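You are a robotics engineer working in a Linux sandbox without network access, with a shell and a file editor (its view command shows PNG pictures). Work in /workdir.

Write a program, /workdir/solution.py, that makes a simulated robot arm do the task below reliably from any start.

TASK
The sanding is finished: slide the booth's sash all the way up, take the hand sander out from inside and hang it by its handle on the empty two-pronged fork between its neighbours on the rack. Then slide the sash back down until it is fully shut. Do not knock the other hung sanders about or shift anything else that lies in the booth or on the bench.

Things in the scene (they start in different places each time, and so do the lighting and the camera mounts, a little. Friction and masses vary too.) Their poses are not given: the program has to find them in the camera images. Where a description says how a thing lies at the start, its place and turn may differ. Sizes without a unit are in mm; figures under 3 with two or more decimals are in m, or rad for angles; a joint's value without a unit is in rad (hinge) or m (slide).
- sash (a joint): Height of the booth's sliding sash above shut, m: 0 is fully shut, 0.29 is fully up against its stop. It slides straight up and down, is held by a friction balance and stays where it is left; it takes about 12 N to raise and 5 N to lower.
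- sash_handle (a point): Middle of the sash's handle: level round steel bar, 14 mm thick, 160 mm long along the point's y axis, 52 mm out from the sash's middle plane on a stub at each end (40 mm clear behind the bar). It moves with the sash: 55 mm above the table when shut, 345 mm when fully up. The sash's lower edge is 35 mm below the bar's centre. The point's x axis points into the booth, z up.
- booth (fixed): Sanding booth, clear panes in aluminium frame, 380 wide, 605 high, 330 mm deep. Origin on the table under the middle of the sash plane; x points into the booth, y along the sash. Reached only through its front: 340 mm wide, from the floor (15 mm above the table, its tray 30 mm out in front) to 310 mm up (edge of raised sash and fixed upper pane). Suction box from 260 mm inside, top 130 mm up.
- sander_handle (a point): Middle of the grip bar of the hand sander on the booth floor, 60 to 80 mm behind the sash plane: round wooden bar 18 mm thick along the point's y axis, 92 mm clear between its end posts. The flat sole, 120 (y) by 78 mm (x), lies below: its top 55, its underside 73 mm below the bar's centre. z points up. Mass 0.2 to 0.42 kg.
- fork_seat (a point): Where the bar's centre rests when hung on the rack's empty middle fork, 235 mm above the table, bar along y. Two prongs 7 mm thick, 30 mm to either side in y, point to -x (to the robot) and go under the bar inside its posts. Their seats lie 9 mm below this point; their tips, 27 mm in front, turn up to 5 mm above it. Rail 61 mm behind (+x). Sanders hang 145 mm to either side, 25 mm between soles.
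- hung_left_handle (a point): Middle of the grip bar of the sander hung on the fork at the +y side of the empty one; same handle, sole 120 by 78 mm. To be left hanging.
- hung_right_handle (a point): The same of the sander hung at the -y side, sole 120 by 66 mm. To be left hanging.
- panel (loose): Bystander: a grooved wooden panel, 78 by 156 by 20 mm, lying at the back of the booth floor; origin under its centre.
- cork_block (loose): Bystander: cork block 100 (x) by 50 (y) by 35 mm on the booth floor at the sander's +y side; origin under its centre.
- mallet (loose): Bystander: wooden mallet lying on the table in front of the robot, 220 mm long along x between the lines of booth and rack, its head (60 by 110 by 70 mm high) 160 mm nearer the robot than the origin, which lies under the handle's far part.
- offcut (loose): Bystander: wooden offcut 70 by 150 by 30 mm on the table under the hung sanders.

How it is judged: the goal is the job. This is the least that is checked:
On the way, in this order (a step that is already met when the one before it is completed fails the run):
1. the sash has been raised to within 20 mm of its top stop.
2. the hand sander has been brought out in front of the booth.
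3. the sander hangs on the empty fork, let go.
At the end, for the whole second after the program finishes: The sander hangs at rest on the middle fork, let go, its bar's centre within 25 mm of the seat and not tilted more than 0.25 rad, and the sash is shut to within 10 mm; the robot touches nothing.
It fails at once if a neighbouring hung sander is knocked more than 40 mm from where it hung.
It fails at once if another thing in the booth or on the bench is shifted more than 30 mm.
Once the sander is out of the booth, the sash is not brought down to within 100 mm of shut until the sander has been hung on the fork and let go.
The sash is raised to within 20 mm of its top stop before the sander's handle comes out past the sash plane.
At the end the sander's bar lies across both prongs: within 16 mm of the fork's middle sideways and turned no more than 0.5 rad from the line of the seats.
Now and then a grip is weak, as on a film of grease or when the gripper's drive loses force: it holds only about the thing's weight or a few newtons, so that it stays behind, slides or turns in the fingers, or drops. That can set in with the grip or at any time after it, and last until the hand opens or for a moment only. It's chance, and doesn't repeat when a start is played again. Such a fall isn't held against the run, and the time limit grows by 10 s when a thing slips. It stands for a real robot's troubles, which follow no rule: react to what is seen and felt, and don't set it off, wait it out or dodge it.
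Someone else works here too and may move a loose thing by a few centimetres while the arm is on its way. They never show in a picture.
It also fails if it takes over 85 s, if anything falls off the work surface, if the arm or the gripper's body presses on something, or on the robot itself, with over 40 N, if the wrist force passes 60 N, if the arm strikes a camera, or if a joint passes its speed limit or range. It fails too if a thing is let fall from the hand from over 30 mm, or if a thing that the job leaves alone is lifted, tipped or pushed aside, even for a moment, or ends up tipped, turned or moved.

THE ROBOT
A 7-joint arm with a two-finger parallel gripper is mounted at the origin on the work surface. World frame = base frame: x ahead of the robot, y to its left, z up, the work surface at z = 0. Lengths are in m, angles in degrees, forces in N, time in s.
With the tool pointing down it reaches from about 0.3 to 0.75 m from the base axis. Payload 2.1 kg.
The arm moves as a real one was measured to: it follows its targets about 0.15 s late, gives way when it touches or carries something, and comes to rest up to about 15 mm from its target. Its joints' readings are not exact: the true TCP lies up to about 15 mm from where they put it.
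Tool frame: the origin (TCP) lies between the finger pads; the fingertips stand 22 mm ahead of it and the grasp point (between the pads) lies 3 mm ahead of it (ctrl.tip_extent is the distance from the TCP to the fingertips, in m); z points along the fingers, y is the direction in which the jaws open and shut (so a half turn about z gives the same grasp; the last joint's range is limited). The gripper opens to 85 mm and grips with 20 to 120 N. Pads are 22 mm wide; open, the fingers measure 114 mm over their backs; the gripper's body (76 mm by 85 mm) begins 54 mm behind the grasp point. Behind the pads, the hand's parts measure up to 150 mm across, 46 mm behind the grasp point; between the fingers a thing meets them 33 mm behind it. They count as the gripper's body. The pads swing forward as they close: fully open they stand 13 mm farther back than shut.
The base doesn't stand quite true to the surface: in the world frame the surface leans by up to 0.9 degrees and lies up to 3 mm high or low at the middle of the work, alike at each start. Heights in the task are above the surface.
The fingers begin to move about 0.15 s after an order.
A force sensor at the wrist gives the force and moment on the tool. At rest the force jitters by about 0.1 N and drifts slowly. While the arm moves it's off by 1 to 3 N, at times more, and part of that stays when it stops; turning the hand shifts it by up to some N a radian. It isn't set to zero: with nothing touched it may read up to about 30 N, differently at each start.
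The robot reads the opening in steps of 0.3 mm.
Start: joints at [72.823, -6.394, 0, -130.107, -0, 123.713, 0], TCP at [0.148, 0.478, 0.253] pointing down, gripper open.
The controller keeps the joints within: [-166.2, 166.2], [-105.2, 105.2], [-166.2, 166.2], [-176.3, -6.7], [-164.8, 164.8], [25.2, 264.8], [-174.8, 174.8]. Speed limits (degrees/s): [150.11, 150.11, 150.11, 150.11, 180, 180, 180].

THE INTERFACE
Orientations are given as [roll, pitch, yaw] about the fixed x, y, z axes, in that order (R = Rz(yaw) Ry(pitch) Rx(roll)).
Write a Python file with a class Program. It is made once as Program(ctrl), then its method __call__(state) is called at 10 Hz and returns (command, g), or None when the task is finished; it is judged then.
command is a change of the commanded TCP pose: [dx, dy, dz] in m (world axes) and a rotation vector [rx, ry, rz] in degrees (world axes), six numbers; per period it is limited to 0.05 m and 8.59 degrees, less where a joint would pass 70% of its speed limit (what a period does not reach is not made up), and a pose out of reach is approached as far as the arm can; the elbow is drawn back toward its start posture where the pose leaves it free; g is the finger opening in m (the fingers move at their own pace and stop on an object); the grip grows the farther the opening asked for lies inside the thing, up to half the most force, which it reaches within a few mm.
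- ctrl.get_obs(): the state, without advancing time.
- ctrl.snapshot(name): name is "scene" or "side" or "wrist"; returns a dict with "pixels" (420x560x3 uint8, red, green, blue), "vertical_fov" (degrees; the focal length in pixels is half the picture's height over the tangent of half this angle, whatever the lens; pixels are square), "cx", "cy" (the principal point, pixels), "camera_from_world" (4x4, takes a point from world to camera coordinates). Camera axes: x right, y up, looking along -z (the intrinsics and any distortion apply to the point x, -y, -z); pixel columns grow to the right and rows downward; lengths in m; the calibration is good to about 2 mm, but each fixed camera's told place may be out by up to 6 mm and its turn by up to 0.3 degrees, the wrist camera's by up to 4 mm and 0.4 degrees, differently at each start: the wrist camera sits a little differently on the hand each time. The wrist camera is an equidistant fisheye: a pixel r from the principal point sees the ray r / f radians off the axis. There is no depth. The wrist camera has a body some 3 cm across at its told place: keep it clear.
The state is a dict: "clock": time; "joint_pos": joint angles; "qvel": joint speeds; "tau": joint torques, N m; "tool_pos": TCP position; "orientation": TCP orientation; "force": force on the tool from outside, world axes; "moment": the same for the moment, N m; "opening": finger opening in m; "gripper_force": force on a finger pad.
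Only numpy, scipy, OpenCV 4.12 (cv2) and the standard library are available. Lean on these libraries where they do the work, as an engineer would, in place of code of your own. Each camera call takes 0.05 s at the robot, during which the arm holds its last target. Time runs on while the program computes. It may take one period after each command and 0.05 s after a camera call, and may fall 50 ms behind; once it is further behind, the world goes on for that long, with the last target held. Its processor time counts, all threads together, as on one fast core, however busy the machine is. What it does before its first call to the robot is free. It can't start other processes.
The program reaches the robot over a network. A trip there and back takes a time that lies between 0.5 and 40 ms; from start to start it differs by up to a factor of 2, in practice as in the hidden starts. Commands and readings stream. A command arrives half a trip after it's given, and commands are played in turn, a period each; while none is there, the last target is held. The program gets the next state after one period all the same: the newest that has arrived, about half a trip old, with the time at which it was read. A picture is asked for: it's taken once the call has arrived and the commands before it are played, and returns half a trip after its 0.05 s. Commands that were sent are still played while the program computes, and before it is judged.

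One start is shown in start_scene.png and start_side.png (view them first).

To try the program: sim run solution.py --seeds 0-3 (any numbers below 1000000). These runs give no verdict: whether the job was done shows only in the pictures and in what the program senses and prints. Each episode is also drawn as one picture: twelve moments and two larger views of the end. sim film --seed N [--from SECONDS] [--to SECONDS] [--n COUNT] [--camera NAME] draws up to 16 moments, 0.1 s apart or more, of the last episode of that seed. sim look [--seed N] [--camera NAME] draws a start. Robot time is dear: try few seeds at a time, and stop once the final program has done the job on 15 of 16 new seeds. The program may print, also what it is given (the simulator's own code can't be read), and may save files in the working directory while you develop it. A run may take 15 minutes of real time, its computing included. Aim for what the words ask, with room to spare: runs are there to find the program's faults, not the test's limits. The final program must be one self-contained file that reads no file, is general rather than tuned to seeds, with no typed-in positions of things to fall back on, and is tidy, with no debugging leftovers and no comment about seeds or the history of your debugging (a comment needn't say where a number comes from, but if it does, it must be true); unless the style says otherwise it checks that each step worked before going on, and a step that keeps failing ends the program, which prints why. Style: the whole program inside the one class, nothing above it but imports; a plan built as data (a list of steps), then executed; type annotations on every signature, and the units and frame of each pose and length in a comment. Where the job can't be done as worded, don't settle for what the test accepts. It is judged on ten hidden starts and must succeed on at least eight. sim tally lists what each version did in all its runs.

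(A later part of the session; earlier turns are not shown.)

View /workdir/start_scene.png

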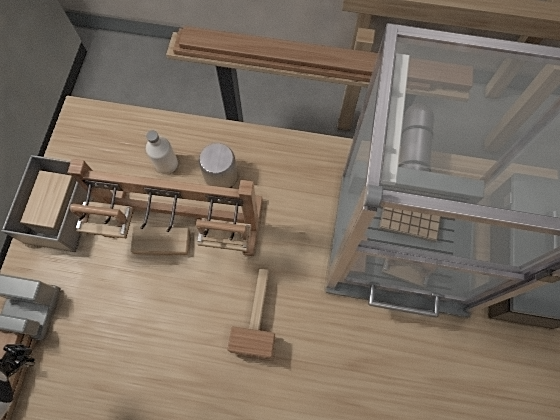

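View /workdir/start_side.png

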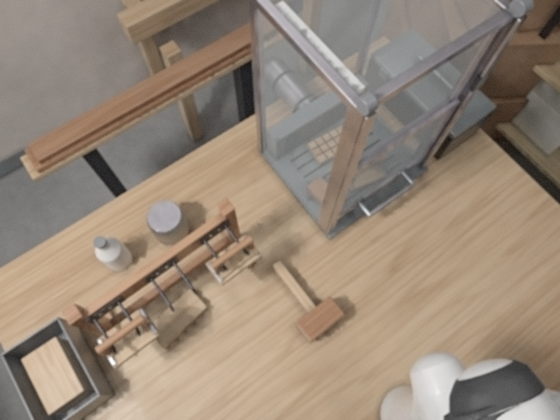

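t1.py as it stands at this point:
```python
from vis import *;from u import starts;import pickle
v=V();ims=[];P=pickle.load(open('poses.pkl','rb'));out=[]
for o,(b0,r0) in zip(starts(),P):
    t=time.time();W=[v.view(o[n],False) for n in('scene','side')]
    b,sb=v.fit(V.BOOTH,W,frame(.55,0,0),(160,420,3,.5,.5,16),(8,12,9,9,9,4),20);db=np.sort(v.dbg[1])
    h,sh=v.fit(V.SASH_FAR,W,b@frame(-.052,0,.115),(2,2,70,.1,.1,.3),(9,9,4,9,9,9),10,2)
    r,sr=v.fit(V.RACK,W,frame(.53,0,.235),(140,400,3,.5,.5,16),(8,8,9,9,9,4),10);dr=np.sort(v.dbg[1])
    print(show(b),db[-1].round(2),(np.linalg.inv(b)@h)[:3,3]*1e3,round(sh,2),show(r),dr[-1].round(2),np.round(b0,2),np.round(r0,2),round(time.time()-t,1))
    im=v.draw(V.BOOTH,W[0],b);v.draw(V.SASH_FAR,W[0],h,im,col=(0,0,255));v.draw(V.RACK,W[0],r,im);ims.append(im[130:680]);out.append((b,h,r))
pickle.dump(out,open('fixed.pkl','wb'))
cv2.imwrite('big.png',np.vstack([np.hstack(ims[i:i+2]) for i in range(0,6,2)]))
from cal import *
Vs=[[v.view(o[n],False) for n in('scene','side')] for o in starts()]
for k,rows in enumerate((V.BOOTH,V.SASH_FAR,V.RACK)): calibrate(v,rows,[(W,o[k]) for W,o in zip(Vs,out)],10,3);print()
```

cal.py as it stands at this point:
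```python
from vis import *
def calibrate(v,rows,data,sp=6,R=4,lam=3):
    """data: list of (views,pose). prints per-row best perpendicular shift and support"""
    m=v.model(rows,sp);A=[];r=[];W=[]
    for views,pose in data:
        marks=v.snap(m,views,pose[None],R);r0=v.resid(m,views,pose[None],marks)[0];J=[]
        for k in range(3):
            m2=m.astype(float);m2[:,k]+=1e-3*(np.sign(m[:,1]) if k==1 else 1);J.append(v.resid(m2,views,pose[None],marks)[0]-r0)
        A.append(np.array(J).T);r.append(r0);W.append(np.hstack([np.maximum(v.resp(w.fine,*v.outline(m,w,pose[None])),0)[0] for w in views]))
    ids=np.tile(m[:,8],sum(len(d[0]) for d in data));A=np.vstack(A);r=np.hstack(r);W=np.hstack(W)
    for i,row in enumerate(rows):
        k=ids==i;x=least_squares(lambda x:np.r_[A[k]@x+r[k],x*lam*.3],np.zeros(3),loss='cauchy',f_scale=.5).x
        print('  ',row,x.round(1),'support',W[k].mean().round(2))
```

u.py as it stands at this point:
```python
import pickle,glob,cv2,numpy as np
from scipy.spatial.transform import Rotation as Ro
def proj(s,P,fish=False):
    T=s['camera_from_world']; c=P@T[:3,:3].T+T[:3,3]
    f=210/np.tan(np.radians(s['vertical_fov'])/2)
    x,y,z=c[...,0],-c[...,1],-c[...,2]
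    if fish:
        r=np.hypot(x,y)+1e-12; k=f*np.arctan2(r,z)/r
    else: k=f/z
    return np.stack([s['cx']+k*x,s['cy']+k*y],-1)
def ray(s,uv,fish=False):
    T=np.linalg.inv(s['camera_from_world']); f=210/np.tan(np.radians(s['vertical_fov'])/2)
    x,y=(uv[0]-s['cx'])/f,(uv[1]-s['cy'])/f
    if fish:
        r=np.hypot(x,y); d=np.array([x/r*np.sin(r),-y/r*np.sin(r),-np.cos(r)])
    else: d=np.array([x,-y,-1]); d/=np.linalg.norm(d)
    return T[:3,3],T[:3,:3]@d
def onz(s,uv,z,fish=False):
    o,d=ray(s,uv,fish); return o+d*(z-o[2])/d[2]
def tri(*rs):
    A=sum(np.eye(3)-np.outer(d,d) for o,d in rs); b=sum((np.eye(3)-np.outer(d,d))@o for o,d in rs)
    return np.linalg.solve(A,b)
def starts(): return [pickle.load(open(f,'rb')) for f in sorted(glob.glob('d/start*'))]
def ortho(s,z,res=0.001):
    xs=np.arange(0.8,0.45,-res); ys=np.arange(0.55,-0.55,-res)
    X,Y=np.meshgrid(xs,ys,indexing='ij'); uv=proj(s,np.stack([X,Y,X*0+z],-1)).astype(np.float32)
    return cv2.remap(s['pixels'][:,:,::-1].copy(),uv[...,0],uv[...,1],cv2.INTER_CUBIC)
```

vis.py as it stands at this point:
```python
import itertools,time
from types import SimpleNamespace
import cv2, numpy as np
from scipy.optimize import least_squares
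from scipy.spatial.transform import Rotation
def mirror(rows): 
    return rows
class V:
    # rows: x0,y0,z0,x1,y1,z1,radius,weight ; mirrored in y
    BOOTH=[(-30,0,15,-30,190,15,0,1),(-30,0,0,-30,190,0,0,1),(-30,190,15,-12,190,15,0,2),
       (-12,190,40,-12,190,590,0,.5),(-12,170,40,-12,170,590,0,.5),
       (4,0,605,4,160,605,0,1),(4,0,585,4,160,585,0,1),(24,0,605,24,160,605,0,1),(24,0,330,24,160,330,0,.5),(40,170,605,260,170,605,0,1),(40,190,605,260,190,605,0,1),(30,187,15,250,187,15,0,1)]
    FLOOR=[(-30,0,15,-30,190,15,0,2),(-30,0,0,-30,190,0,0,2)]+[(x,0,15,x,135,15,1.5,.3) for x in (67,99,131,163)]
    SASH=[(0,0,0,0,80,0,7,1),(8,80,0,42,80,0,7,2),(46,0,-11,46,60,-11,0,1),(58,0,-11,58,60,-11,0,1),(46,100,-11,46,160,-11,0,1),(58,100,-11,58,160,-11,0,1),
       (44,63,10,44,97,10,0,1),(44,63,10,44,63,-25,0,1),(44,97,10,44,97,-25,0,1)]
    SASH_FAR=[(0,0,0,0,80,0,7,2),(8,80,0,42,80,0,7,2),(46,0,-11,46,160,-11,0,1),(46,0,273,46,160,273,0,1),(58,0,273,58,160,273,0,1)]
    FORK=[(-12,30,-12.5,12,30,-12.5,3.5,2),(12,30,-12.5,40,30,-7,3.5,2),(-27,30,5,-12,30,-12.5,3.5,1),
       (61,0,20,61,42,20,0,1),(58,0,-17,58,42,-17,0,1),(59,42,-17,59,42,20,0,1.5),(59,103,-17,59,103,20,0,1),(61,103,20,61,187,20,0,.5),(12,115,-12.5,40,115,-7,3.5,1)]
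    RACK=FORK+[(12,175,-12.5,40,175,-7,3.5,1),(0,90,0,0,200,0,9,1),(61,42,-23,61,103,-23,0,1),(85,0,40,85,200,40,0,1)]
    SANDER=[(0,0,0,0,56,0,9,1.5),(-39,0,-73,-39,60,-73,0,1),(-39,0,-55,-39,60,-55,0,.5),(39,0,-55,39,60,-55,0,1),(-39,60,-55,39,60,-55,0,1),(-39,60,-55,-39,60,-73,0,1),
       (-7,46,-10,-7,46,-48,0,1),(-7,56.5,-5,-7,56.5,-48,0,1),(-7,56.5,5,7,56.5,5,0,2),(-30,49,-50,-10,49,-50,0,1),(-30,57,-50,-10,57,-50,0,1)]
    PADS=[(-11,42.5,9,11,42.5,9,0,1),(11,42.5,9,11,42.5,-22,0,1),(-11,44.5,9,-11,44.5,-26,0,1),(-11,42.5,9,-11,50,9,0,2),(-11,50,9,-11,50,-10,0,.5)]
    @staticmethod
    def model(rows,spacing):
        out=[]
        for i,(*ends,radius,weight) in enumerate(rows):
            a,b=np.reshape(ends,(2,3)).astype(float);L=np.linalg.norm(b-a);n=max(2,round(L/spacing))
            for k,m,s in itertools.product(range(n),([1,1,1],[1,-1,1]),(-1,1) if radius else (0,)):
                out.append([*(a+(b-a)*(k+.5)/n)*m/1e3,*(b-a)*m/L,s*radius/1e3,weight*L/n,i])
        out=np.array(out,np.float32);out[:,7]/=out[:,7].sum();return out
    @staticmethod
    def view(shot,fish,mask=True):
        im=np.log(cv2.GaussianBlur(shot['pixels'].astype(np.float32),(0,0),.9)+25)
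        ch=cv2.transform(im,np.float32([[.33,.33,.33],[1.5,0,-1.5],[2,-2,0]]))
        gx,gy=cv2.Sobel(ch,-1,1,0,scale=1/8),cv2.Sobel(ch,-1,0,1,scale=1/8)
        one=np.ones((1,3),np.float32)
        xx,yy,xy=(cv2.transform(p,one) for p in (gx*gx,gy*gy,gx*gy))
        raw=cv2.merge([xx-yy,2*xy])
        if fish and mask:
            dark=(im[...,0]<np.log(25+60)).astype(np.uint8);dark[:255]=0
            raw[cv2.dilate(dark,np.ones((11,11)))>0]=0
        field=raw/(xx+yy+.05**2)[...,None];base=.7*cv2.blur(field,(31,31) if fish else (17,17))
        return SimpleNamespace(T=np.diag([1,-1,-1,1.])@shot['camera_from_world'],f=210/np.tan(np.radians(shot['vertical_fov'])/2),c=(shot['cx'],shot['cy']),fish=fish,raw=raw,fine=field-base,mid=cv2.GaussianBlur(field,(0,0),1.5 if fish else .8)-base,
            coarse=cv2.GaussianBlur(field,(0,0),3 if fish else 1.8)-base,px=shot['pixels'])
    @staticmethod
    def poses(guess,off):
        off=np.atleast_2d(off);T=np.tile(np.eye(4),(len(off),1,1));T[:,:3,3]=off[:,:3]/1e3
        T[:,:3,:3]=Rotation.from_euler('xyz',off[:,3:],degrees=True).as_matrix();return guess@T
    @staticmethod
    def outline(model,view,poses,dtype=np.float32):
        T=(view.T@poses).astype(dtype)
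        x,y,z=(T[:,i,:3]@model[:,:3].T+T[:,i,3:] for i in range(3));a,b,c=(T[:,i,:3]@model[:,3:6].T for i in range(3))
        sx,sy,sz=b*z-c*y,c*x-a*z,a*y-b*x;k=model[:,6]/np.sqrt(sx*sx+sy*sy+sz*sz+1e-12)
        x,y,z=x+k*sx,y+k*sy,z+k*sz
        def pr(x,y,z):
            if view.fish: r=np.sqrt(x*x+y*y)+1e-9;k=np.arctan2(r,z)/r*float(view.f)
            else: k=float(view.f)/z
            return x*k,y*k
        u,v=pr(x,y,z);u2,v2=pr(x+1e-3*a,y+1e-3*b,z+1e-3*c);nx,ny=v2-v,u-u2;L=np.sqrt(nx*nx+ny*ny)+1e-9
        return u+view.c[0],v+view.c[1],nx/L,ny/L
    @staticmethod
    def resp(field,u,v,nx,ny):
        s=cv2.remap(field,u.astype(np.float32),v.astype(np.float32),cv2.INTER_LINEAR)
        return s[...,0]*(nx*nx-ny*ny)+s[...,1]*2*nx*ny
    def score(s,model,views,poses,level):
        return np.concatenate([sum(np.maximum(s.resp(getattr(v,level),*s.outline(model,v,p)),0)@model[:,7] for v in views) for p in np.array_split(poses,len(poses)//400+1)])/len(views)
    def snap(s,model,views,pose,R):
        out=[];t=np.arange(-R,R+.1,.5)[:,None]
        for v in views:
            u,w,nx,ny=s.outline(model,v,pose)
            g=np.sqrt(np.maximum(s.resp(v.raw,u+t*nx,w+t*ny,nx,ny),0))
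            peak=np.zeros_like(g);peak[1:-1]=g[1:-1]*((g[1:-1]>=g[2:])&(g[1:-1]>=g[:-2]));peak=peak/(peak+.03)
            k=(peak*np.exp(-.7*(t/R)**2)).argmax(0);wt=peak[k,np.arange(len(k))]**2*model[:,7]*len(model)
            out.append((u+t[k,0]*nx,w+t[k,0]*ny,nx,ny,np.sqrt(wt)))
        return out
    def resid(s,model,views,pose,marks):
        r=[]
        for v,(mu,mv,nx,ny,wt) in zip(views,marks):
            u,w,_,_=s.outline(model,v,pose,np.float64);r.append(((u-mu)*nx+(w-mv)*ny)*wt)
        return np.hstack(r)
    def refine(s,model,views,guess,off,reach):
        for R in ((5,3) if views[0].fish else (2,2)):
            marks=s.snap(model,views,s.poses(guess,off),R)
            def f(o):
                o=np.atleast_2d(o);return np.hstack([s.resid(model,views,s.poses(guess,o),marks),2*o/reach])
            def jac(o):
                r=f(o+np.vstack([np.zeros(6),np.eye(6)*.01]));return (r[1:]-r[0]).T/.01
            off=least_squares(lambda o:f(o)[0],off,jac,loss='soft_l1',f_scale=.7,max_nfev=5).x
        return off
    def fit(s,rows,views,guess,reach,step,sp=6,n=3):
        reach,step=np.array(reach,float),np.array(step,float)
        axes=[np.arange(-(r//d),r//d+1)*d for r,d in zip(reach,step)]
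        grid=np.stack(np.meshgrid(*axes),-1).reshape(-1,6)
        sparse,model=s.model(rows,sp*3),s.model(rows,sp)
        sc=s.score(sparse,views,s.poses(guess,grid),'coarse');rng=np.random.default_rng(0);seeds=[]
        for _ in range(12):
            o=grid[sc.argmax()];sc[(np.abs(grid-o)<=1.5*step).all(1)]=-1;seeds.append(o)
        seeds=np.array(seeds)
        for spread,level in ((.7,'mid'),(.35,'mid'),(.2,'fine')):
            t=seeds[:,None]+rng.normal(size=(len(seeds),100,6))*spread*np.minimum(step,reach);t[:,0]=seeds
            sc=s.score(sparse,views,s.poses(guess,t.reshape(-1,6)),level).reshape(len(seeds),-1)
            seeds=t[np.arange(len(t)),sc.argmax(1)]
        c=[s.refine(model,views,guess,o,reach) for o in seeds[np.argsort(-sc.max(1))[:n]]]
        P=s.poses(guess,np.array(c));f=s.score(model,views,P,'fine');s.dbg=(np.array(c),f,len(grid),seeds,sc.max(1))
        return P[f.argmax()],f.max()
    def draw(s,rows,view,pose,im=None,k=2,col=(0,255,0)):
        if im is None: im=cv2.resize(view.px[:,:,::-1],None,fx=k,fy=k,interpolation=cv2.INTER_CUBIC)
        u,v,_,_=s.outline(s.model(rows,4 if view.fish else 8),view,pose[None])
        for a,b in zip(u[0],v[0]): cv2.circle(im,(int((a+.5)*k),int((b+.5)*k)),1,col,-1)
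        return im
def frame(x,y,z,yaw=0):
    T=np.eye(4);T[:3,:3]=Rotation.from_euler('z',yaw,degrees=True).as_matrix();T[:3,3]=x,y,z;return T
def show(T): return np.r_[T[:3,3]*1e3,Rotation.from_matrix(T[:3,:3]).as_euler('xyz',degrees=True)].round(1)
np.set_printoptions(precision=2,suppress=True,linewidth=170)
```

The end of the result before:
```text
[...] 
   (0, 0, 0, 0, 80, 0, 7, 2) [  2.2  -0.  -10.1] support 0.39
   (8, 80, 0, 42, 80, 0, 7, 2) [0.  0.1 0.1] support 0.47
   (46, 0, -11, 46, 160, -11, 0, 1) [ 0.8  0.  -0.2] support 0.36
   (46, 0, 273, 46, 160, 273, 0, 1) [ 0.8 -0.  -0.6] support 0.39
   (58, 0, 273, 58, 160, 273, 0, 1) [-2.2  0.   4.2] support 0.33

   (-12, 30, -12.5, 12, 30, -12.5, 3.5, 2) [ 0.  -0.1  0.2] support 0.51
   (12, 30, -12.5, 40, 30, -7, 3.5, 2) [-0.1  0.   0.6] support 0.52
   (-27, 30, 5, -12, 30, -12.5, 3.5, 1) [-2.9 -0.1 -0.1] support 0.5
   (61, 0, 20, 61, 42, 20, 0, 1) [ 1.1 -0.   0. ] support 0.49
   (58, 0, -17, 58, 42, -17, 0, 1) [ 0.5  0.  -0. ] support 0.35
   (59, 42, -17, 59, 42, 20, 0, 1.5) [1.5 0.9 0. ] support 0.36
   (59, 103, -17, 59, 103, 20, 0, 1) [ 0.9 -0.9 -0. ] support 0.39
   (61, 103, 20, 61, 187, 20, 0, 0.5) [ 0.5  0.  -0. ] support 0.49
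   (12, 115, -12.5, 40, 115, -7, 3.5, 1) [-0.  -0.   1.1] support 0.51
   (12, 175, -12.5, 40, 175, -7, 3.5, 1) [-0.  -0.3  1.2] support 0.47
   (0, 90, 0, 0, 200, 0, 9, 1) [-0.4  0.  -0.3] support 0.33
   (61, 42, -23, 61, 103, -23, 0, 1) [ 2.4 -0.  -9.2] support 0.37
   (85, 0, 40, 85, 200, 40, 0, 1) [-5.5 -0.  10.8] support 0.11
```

```bash
cd /workdir; python3 - <<'E'
s=open('vis.py').read()
s=s.replace("(-30,0,0,-30,190,0,0,1),","").replace("(4,0,605,4,160,605,0,1)","(6,0,605,6,160,605,0,1)").replace("(4,0,585,4,160,585,0,1)","(5,0,585,5,160,585,0,1)").replace("(24,0,605,24,160,605,0,1)","(25,0,605,25,160,605,0,1)").replace("(24,0,330,24,160,330,0,.5),","").replace("(-30,0,15,-30,190,15,0,1)","(-30,0,15,-30,190,15,0,2)").replace("(30,187,15,250,187,15,0,1)","(30,189,15,250,189,15,0,1)")
s=s.replace("(85,0,40,85,200,40,0,1)","(80,0,38,80,200,38,0,1)").replace("(61,42,-23,61,103,-23,0,1)","(61,42,-28,61,103,-28,0,1)")
open('vis.py','w').write(s)
E
OMP_NUM_THREADS=1 python3 t1.py | cut -c1-130
cat > t2.py <<'E'
from cal import *;from u import starts;import pickle
v=V();F=pickle.load(open('fixed.pkl','rb'));ims=[];D={k:[] for k in('SASH','FORK','SANDER','FLOOR','PADS')}
def tool(st):
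    T=np.eye(4);T[:3,:3]=Rotation.from_euler('xyz',st['orientation'],degrees=True).as_matrix();T[:3,3]=st['tool_pos'];return T
def go(k,w,g,reach,step,im=None,sp=4):
    t=time.time();p,s=v.fit(getattr(V,k),[w],g,reach,step,sp);print(k,show(p),round(s,2),np.sort(v.dbg[4])[::-1][:6],v.dbg[2],round(time.time()-t,2));D[k].append(([w],p));return p,v.draw(getattr(V,k),w,p,im)
for s in (0,1):
    sn=pickle.load(open(f'd/ex_00{s}.pkl','rb'))[1];b,h,r=F[s];print(show(h),show(r))
    for i in (1,2,4):
        w=v.view(sn[i][2],True);p,im=go('SASH',w,b@frame(-.052,0,.095),(28,28,60,.7,.7,2),(4,4,4,9,9,9))
        go('FLOOR',w,p@frame(.052,0,-.095),(1,1,60,.3,.3,.3),(9,9,2,9,9,9),im);ims.append(im[:700,350:1000])
    for i in (6,7,8):
        w=v.view(sn[i][2],True);p,im=go('FORK',w,r,(24,24,24,.7,.7,2),(4,4,4,9,9,9));ims.append(im[:700,350:1000])
    w=v.view(sn[9][2],True);p,im=go('SANDER',w,r@frame(0,.145,0),(48,48,20,1,1,24),(6,6,6,9,9,6));ims.append(im[:700,250:900])
    w=v.view(sn[1][2],True);p,im=go('SANDER',w,b@frame(.07,0,.088),(48,90,12,1,1,30),(6,6,6,9,9,6));ims.append(im[:700,350:1000])
cv2.imwrite('big.png',cv2.resize(np.vstack([np.hstack(ims[i:i+4]) for i in range(0,16,4)]),None,fx=.8,fy=.8,interpolation=cv2.INTER_AREA))
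for o in starts():
    w=v.view(o['wrist'],True,False);T=tool(o['st']);p,s=v.fit(V.PADS,[w],T,(6,6,6,.05,.05,.05),(1.5,1.5,2,9,9,9),2);print(show(np.linalg.inv(T)@p)[:3],round(s,2));D['PADS'].append(([w],p))
for k in D: print(k);calibrate(v,getattr(V,k),D[k],3,5,1)
E
OMP_NUM_THREADS=1 python3 t2.py
```

View /workdir/big.png

```text
[577.8 223.5  -3.7   0.2   0.1  -4.4] 0.38 [-53.66  -1.93 124.85] 0.36 [ 596.  -238.7  236.3   -0.    -1.2   -0.7] 0.37 [ 0.58  0.
[ 567.2 -138.7   -4.6    0.2    0.3    4.3] 0.37 [-50.2    0.62  66.47] 0.45 [485.  312.1 242.4  -0.1  -0.1  -2.8] 0.43 [ 0.57 -0.
[469.1 222.7  -4.    0.2   0.2  -3.6] 0.36 [-54.65   1.86  91.19] 0.32 [ 484.7 -260.2  232.    -0.    -2.8   -0.7] 0.34 [ 0.48  0.
[ 533.7 -153.2   -1.4   -0.1    0.3    1. ] 0.41 [-47.14  -0.33  62.79] 0.5 [496.4 319.2 236.1  -0.   -1.1   0. ] 0.45 [ 0.54 -0.1
[510.1 268.1   0.4   0.2   0.2  -3.9] 0.37 [-46.04   0.38  84.39] 0.38 [ 552.9 -284.1  232.1   -0.    -0.1   -0.6] 0.44 [ 0.52  0.
[ 471.6 -245.2   -2.7    0.1    0.3   -1.8] 0.38 [-50.54  -1.91 127.67] 0.39 [522.2 282.7 232.7   0.1  -0.4  -9.9] 0.41 [ 0.49 -0.
[556.7 211.6   1.4   0.1   0.2  -1.1] 0.36 [-46.9    0.43  60.29] 0.46 [ 490.4 -250.8  235.9   -0.    -0.3    1.2] 0.45 [0.56 0.22
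[ 539.1 -313.5   -1.4    0.1    0.1   -2.7] 0.29 [-50.29  -3.49  86.07] 0.26 [540.3 182.1 225.9   0.2   0.   -8. ] 0.43 [ 0.55 -0.
[490.5 320.8   1.7  -0.2  -0.4   2.4] 0.26 [-52.81  -0.05  84.74] 0.31 [ 514.1 -291.6  239.9    0.1    0.1   -6.7] 0.33 [0.49 0.33
[ 572.6 -252.    -4.3    0.3   -0.     2.3] 0.34 [-46.28  -0.46  74.61] 0.34 [547.8 261.3 233.1   0.1  -0.2   1.5] 0.39 [ 0.58 -0.
[482.5 284.5  -0.3   0.2  -0.   -3. ] 0.3 [-55.95  -2.32 141.93] 0.3 [ 503.1 -247.   228.2   -0.    -0.    -5.5] 0.34 [ 0.49  0.29
[572.7 206.7  -0.5  -0.    0.7  -4.4] 0.35 [-52.29  -0.09 107.8 ] 0.32 [ 590.9 -248.9  233.5    0.    -0.     1.8] 0.36 [ 0.58  0.
[ 513.  -203.    -1.7    0.5    0.2   -2.7] 0.41 [-46.52  -2.6  110.21] 0.44 [492.1 248.4 228.1   0.1  -0.5  -0.7] 0.37 [ 0.53 -0.
[ 493.4 -153.4   -1.2    0.1    0.3   -2.2] 0.43 [-48.64  -1.02 119.6 ] 0.4 [532.8 305.1 232.7   0.1  -0.3  -7.3] 0.42 [ 0.51 -0.2
[ 537.3 -182.2   -0.4    0.8    0.6    3.7] 0.4 [-47.55   0.44 116.2 ] 0.36 [490.1 291.  235.3   0.1  -0.9   6.3] 0.38 [ 0.55 -0.1
[588.9 191.8  -5.3   0.1   0.1  -4.3] 0.42 [-51.78   0.36 124.37] 0.41 [ 474.7 -265.9  228.6   -0.1   -0.4   -1.8] 0.42 [0.61 0.19
[ 512.8 -201.4   -8.     0.3   -0.1   -1.2] 0.35 [-48.63   2.9  121.93] 0.39 [474.9 281.3 234.9   0.   -0.1  -0.2] 0.35 [ 0.52 -0.
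[577.4 321.5   3.8  -0.    0.4  -1.4] 0.3 [-49.87   1.51  75.28] 0.34 [ 504.1 -279.8  243.6   -0.    -0.2    1.2] 0.38 [0.58 0.32 
[ 588.  -132.4   -6.3    0.2    0.2   -3.6] 0.34 [-45.75   1.12  50.93] 0.46 [500.4 297.2 235.    0.   -0.4  10.5] 0.4 [ 0.59 -0.1
[ 563.7 -212.5   -2.5    0.1    0.3   -3.8] 0.34 [-48.52  -3.27 119.45] 0.43 [475.6 247.  238.7   0.   -0.5  -8.4] 0.35 [ 0.57 -0.
[ 546.4 -303.   -10.     0.     0.1    0.2] 0.34 [-48.39  -1.41  80.16] 0.46 [549.4 276.6 229.    0.1  -0.3   6.8] 0.44 [ 0.55 -0.
[580.3 237.8   0.8   0.4   0.1  -3.7] 0.4 [-52.85   0.47  87.  ] 0.41 [ 572.7 -234.2  234.6    0.1   -0.1  -11.8] 0.38 [ 0.58  0.2
[ 579.7 -148.4   -3.2    0.1    0.1    1.4] 0.35 [-46.93  -0.41  99.24] 0.28 [480.1 276.3 237.7   0.   -0.    9.6] 0.39 [ 0.59 -0.
[581.5 182.9  -2.    0.1   0.4  -3.7] 0.45 [-43.27  -0.15  72.49] 0.41 [ 501.5 -250.8  236.5    0.1   -0.9   -0.3] 0.42 [ 0.59  0.
   (-30, 0, 15, -30, 190, 15, 0, 2) [0.6 0.  0.1] support 0.43
   (-30, 190, 15, -12, 190, 15, 0, 2) [ 0.  -0.  -0.1] support 0.42
   (-12, 190, 40, -12, 190, 590, 0, 0.5) [-0.2  0.1 -0. ] support 0.3
   (-12, 170, 40, -12, 170, 590, 0, 0.5) [-0.3 -0.6 -0. ] support 0.32
   (6, 0, 605, 6, 160, 605, 0, 1) [ 0.8 -0.  -2.8] support 0.48
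   (5, 0, 585, 5, 160, 585, 0, 1) [0.3 0.  0.6] support 0.29
   (25, 0, 605, 25, 160, 605, 0, 1) [ 0.2 -0.  -0. ] support 0.37
   (40, 170, 605, 260, 170, 605, 0, 1) [ 0.   0.4 -1.3] support 0.33
   (40, 190, 605, 260, 190, 605, 0, 1) [-0.  -0.3  0.5] support 0.45
   (30, 189, 15, 250, 189, 15, 0, 1) [ 0.   0.6 -2.7] support 0.25

   (0, 0, 0, 0, 80, 0, 7, 2) [ 0.  -0.  -0.1] support 0.38
   (8, 80, 0, 42, 80, 0, 7, 2) [0.  0.1 0.2] support 0.47
   (46, 0, -11, 46, 160, -11, 0, 1) [1.  0.  0.1] support 0.36
   (46, 0, 273, 46, 160, 273, 0, 1) [ 1.8 -0.  -3.6] support 0.39
   (58, 0, 273, 58, 160, 273, 0, 1) [-0.9 -0.   0.1] support 0.33

   (-12, 30, -12.5, 12, 30, -12.5, 3.5, 2) [-0.  -0.1  0.1] support 0.5
   (12, 30, -12.5, 40, 30, -7, 3.5, 2) [-0.1  0.   0.7] support 0.51
   (-27, 30, 5, -12, 30, -12.5, 3.5, 1) [-2.6 -0.  -0.1] support 0.51
   (61, 0, 20, 61, 42, 20, 0, 1) [1.6 0.  0.2] support 0.49
   (58, 0, -17, 58, 42, -17, 0, 1) [ 0.8 -0.   0.2] support 0.35
   (59, 42, -17, 59, 42, 20, 0, 1.5) [1.4 0.7 0. ] support 0.37
   (59, 103, -17, 59, 103, 20, 0, 1) [ 0.9 -0.9  0. ] support 0.39
   (61, 103, 20, 61, 187, 20, 0, 0.5) [1.1 0.  0.1] support 0.49
   (12, 115, -12.5, 40, 115, -7, 3.5, 1) [-0.1 -0.1  0.8] support 0.52
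   (12, 175, -12.5, 40, 175, -7, 3.5, 1) [-0.  -0.3  1.2] support 0.47
   (0, 90, 0, 0, 200, 0, 9, 1) [-0.1  0.  -2.1] support 0.32
   (61, 42, -28, 61, 103, -28, 0, 1) [ 1.   0.  -0.1] support 0.39
   (80, 0, 38, 80, 200, 38, 0, 1) [-1.2 -0.  -0.3] support 0.25

[524.4 225.2 121.3   0.2   0.2  -4.3] [ 596.  -238.7  236.3   -0.    -1.2   -0.7]
SASH [544.5 223.6 123.6  -1.5   1.8  -4.2] 0.33 [0.34 0.32 0.31 0.31 0.31 0.31] 6975 0.1
FLOOR [614.  214.4 -37.8  -1.4  -5.8  -4. ] 0.45 [0.37 0.36 0.36 0.36 0.35 0.26] 61 0.09
SASH [553.6 221.9 112.5  -0.2   0.4  -2.5] 0.28 [0.28 0.28 0.26 0.24 0.22 0.22] 6975 0.07
FLOOR [610.9 218.8 -39.7  -0.3  -3.3  -3.2] 0.39 [0.35 0.35 0.34 0.34 0.31 0.25] 61 0.06
SASH [539.8 226.  120.9  -0.7   1.1  -3.9] 0.32 [0.33 0.32 0.31 0.31 0.31 0.29] 6975 0.07
FLOOR [606.  219.7 -33.7  -0.9  -4.9  -3.6] 0.35 [0.28 0.28 0.28 0.28 0.23 0.23] 61 0.07
FORK [ 600.7 -245.2  234.8   -1.1   -1.8    0.1] 0.54 [0.57 0.57 0.56 0.56 0.54 0.52] 2197 0.04
FORK [ 601.9 -244.   235.7   -1.7   -1.1   -0.2] 0.39 [0.42 0.41 0.4  0.39 0.38 0.36] 2197 0.04
FORK [ 601.4 -243.8  232.2   -2.3   -1.5   -0.5] 0.46 [0.5  0.5  0.49 0.46 0.45 0.43] 2197 0.04
SANDER [602.4 -97.  239.7  -0.8  -3.6   0.2] 0.47 [0.45 0.43 0.42 0.37 0.36 0.34] 18207 0.12
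SANDER [664.  244.1  75.1  -0.2  -2.6  -3.3] 0.27 [0.27 0.27 0.27 0.25 0.24 0.23] 28985 0.16
[ 517.4 -142.1   62.1    0.2   -0.1    4.3] [485.  312.1 242.4  -0.1  -0.1  -2.8]
SASH [ 533.5 -156.1   42.8    0.2   -1.1    6. ] 0.33 [0.33 0.32 0.32 0.31 0.3  0.3 ] 6975 0.07
FLOOR [ 593.2 -150.1  -34.2    0.3   -6.4    5.5] 0.37 [0.34 0.33 0.33 0.33 0.32 0.32] 61 0.06
SASH [ 525.7 -154.2   57.2   -0.2    1.5    5.7] 0.29 [0.29 0.28 0.27 0.27 0.27 0.26] 6975 0.08
FLOOR [ 579.1 -148.2  -11.    -0.2   -0.9    5.4] 0.25 [0.23 0.22 0.22 0.22 0.19 0.19] 61 0.07
SASH [ 525.3 -144.9   55.5   -1.4    1.1    4.3] 0.29 [0.27 0.26 0.24 0.23 0.22 0.22] 6975 0.08
FLOOR [ 577.5 -142.9  -25.2   -1.4    1.9    4.6] 0.19 [0.19 0.18 0.18 0.18 0.18 0.18] 61 0.07
FORK [488.4 310.5 237.4  -0.7  -2.3  -1. ] 0.49 [0.5  0.5  0.49 0.49 0.48 0.45] 2197 0.04
FORK [487.9 311.8 237.6  -1.6  -0.6  -1.6] 0.35 [0.37 0.35 0.34 0.33 0.32 0.31] 2197 0.04
FORK [484.1 313.  236.1  -0.7  -0.1  -1.8] 0.43 [0.46 0.44 0.43 0.41 0.38 0.37] 2197 0.05
SANDER [493.4 459.3 240.5  -0.7  -1.9  -1.9] 0.42 [0.41 0.4  0.34 0.34 0.32 0.32] 18207 0.13
SANDER [ 643.  -153.6   91.8    0.1    1.    10.5] 0.24 [0.23 0.23 0.23 0.22 0.22 0.22] 28985 0.18
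[ 2.9 -1.4 -4.5] 0.59
[ 2.2  2.8 -3.9] 0.65
[ 3.4 -0.4 -2.4] 0.6
[ 0.4 -0.  -4.7] 0.61
[-0.  -0.   0.2] 0.59
[-2.2 -0.9 -1.8] 0.61
[ 0.6 -1.2 -5.6] 0.58
[ 0.8  1.2 -4.2] 0.62
[ 1.3  1.5 -4.2] 0.63
[ 0.7 -1.5 -4.1] 0.58
[ 3.   2.6 -1.8] 0.68
[ 3.7 -1.  -2. ] 0.57
[-0.7  0.3 -5.8] 0.59
[ 0.5 -1.8 -4.5] 0.6
[ 2.4 -1.  -3.8] 0.56
[-0.1  3.6 -5.1] 0.55
[ 2.6  0.7 -5.5] 0.57
[-1.9  0.8 -5.4] 0.59
[ 2.6 -0.5 -6.1] 0.57
[ 1.6  2.1 -3.2] 0.55
[ 0.3 -0.1 -4.7] 0.6
[-0.5 -0.  -4. ] 0.62
[ 2.2 -0.4 -1.8] 0.62
[ 1.4 -0.4 -6.1] 0.57
SASH
   (0, 0, 0, 0, 80, 0, 7, 1) [-0.7 -0.   0.9] support 0.22
   (8, 80, 0, 42, 80, 0, 7, 2) [0.  0.  0.2] support 0.37
   (46, 0, -11, 46, 60, -11, 0, 1) [ 1.1  0.  -0.9] support 0.61
   (58, 0, -11, 58, 60, -11, 0, 1) [-1.4  0.   0.9] support 0.46
   (46, 100, -11, 46, 160, -11, 0, 1) [ 1.4  0.  -1.1] support 0.34
   (58, 100, -11, 58, 160, -11, 0, 1) [-1.2 -0.   1. ] support 0.17
   (44, 63, 10, 44, 97, 10, 0, 1) [ 0.7 -0.  -0.8] support 0.16
   (44, 63, 10, 44, 63, -25, 0, 1) [ 1.4  1.  -0. ] support 0.11
   (44, 97, 10, 44, 97, -25, 0, 1) [-2.9 -0.9  0. ] support 0.14
FORK
   (-12, 30, -12.5, 12, 30, -12.5, 3.5, 2) [0.  0.2 0.5] support 0.53
   (12, 30, -12.5, 40, 30, -7, 3.5, 2) [-0.   0.1  0.2] support 0.59
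   (-27, 30, 5, -12, 30, -12.5, 3.5, 1) [ 0.4  0.3 -0.8] support 0.34
   (61, 0, 20, 61, 42, 20, 0, 1) [-3.8  0.   1.8] support 0.6
   (58, 0, -17, 58, 42, -17, 0, 1) [-0.8 -0.   1.7] support 0.44
   (59, 42, -17, 59, 42, 20, 0, 1.5) [ 2.4  0.4 -0. ] support 0.56
   (59, 103, -17, 59, 103, 20, 0, 1) [-1.1 -1.2 -0. ] support 0.24
   (61, 103, 20, 61, 187, 20, 0, 0.5) [-0.   0.   0.4] support 0.14
   (12, 115, -12.5, 40, 115, -7, 3.5, 1) [ 0.   0.4 -0.1] support 0.22
SANDER
   (0, 0, 0, 0, 56, 0, 9, 1.5) [ 1.7  0.  -1.7] support 0.33
   (-39, 0, -73, -39, 60, -73, 0, 1) [-0.6  0.   1.2] support 0.53
   (-39, 0, -55, -39, 60, -55, 0, 0.5) [-4.4 -0.   4.8] support 0.14
   (39, 0, -55, 39, 60, -55, 0, 1) [ 2.6 -0.  -2.6] support 0.4
   (-39, 60, -55, 39, 60, -55, 0, 1) [-0.  -0.3 -0.3] support 0.35
   (-39, 60, -55, -39, 60, -73, 0, 1) [ 0.5 -0.3 -0. ] support 0.31
   (-7, 46, -10, -7, 46, -48, 0, 1) [-1.6 -0.3 -0. ] support 0.24
   (-7, 56.5, -5, -7, 56.5, -48, 0, 1) [1.8 0.6 0. ] support 0.35
   (-7, 56.5, 5, 7, 56.5, 5, 0, 2) [ 0.   0.1 -0.5] support 0.32
   (-30, 49, -50, -10, 49, -50, 0, 1) [-0.   1.1 -1.7] support 0.35
   (-30, 57, -50, -10, 57, -50, 0, 1) [ 0.   1.1 -0.6] support 0.37
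FLOOR
   (-30, 0, 15, -30, 190, 15, 0, 2) [-1.8  0.   2.6] support 0.44
   (-30, 0, 0, -30, 190, 0, 0, 2) [ 1.5 -0.  -2.1] support 0.39
   (67, 0, 15, 67, 135, 15, 1.5, 0.3) [ 11.   -0.  -11.1] support 0.18
   (99, 0, 15, 99, 135, 15, 1.5, 0.3) [ 1.7 -0.  -3.6] support 0.08
   (131, 0, 15, 131, 135, 15, 1.5, 0.3) [-0.2 -0.  -0.4] support 0.17
   (163, 0, 15, 163, 135, 15, 1.5, 0.3) [0.  0.  0.5] support 0.14
PADS
   (-11, 42.5, 9, 11, 42.5, 9, 0, 1) [0.  0.4 1.6] support 0.79
   (11, 42.5, 9, 11, 42.5, -22, 0, 1) [-1.2  0.4  0. ] support 0.4
   (-11, 44.5, 9, -11, 44.5, -26, 0, 1) [ 0.  -0.2 -0. ] support 0.71
   (-11, 42.5, 9, -11, 50, 9, 0, 2) [ 0.   0.  -0.4] support 0.6
   (-11, 50, 9, -11, 50, -10, 0, 0.5) [-0.6 -0.5 -0. ] support 0.4
```

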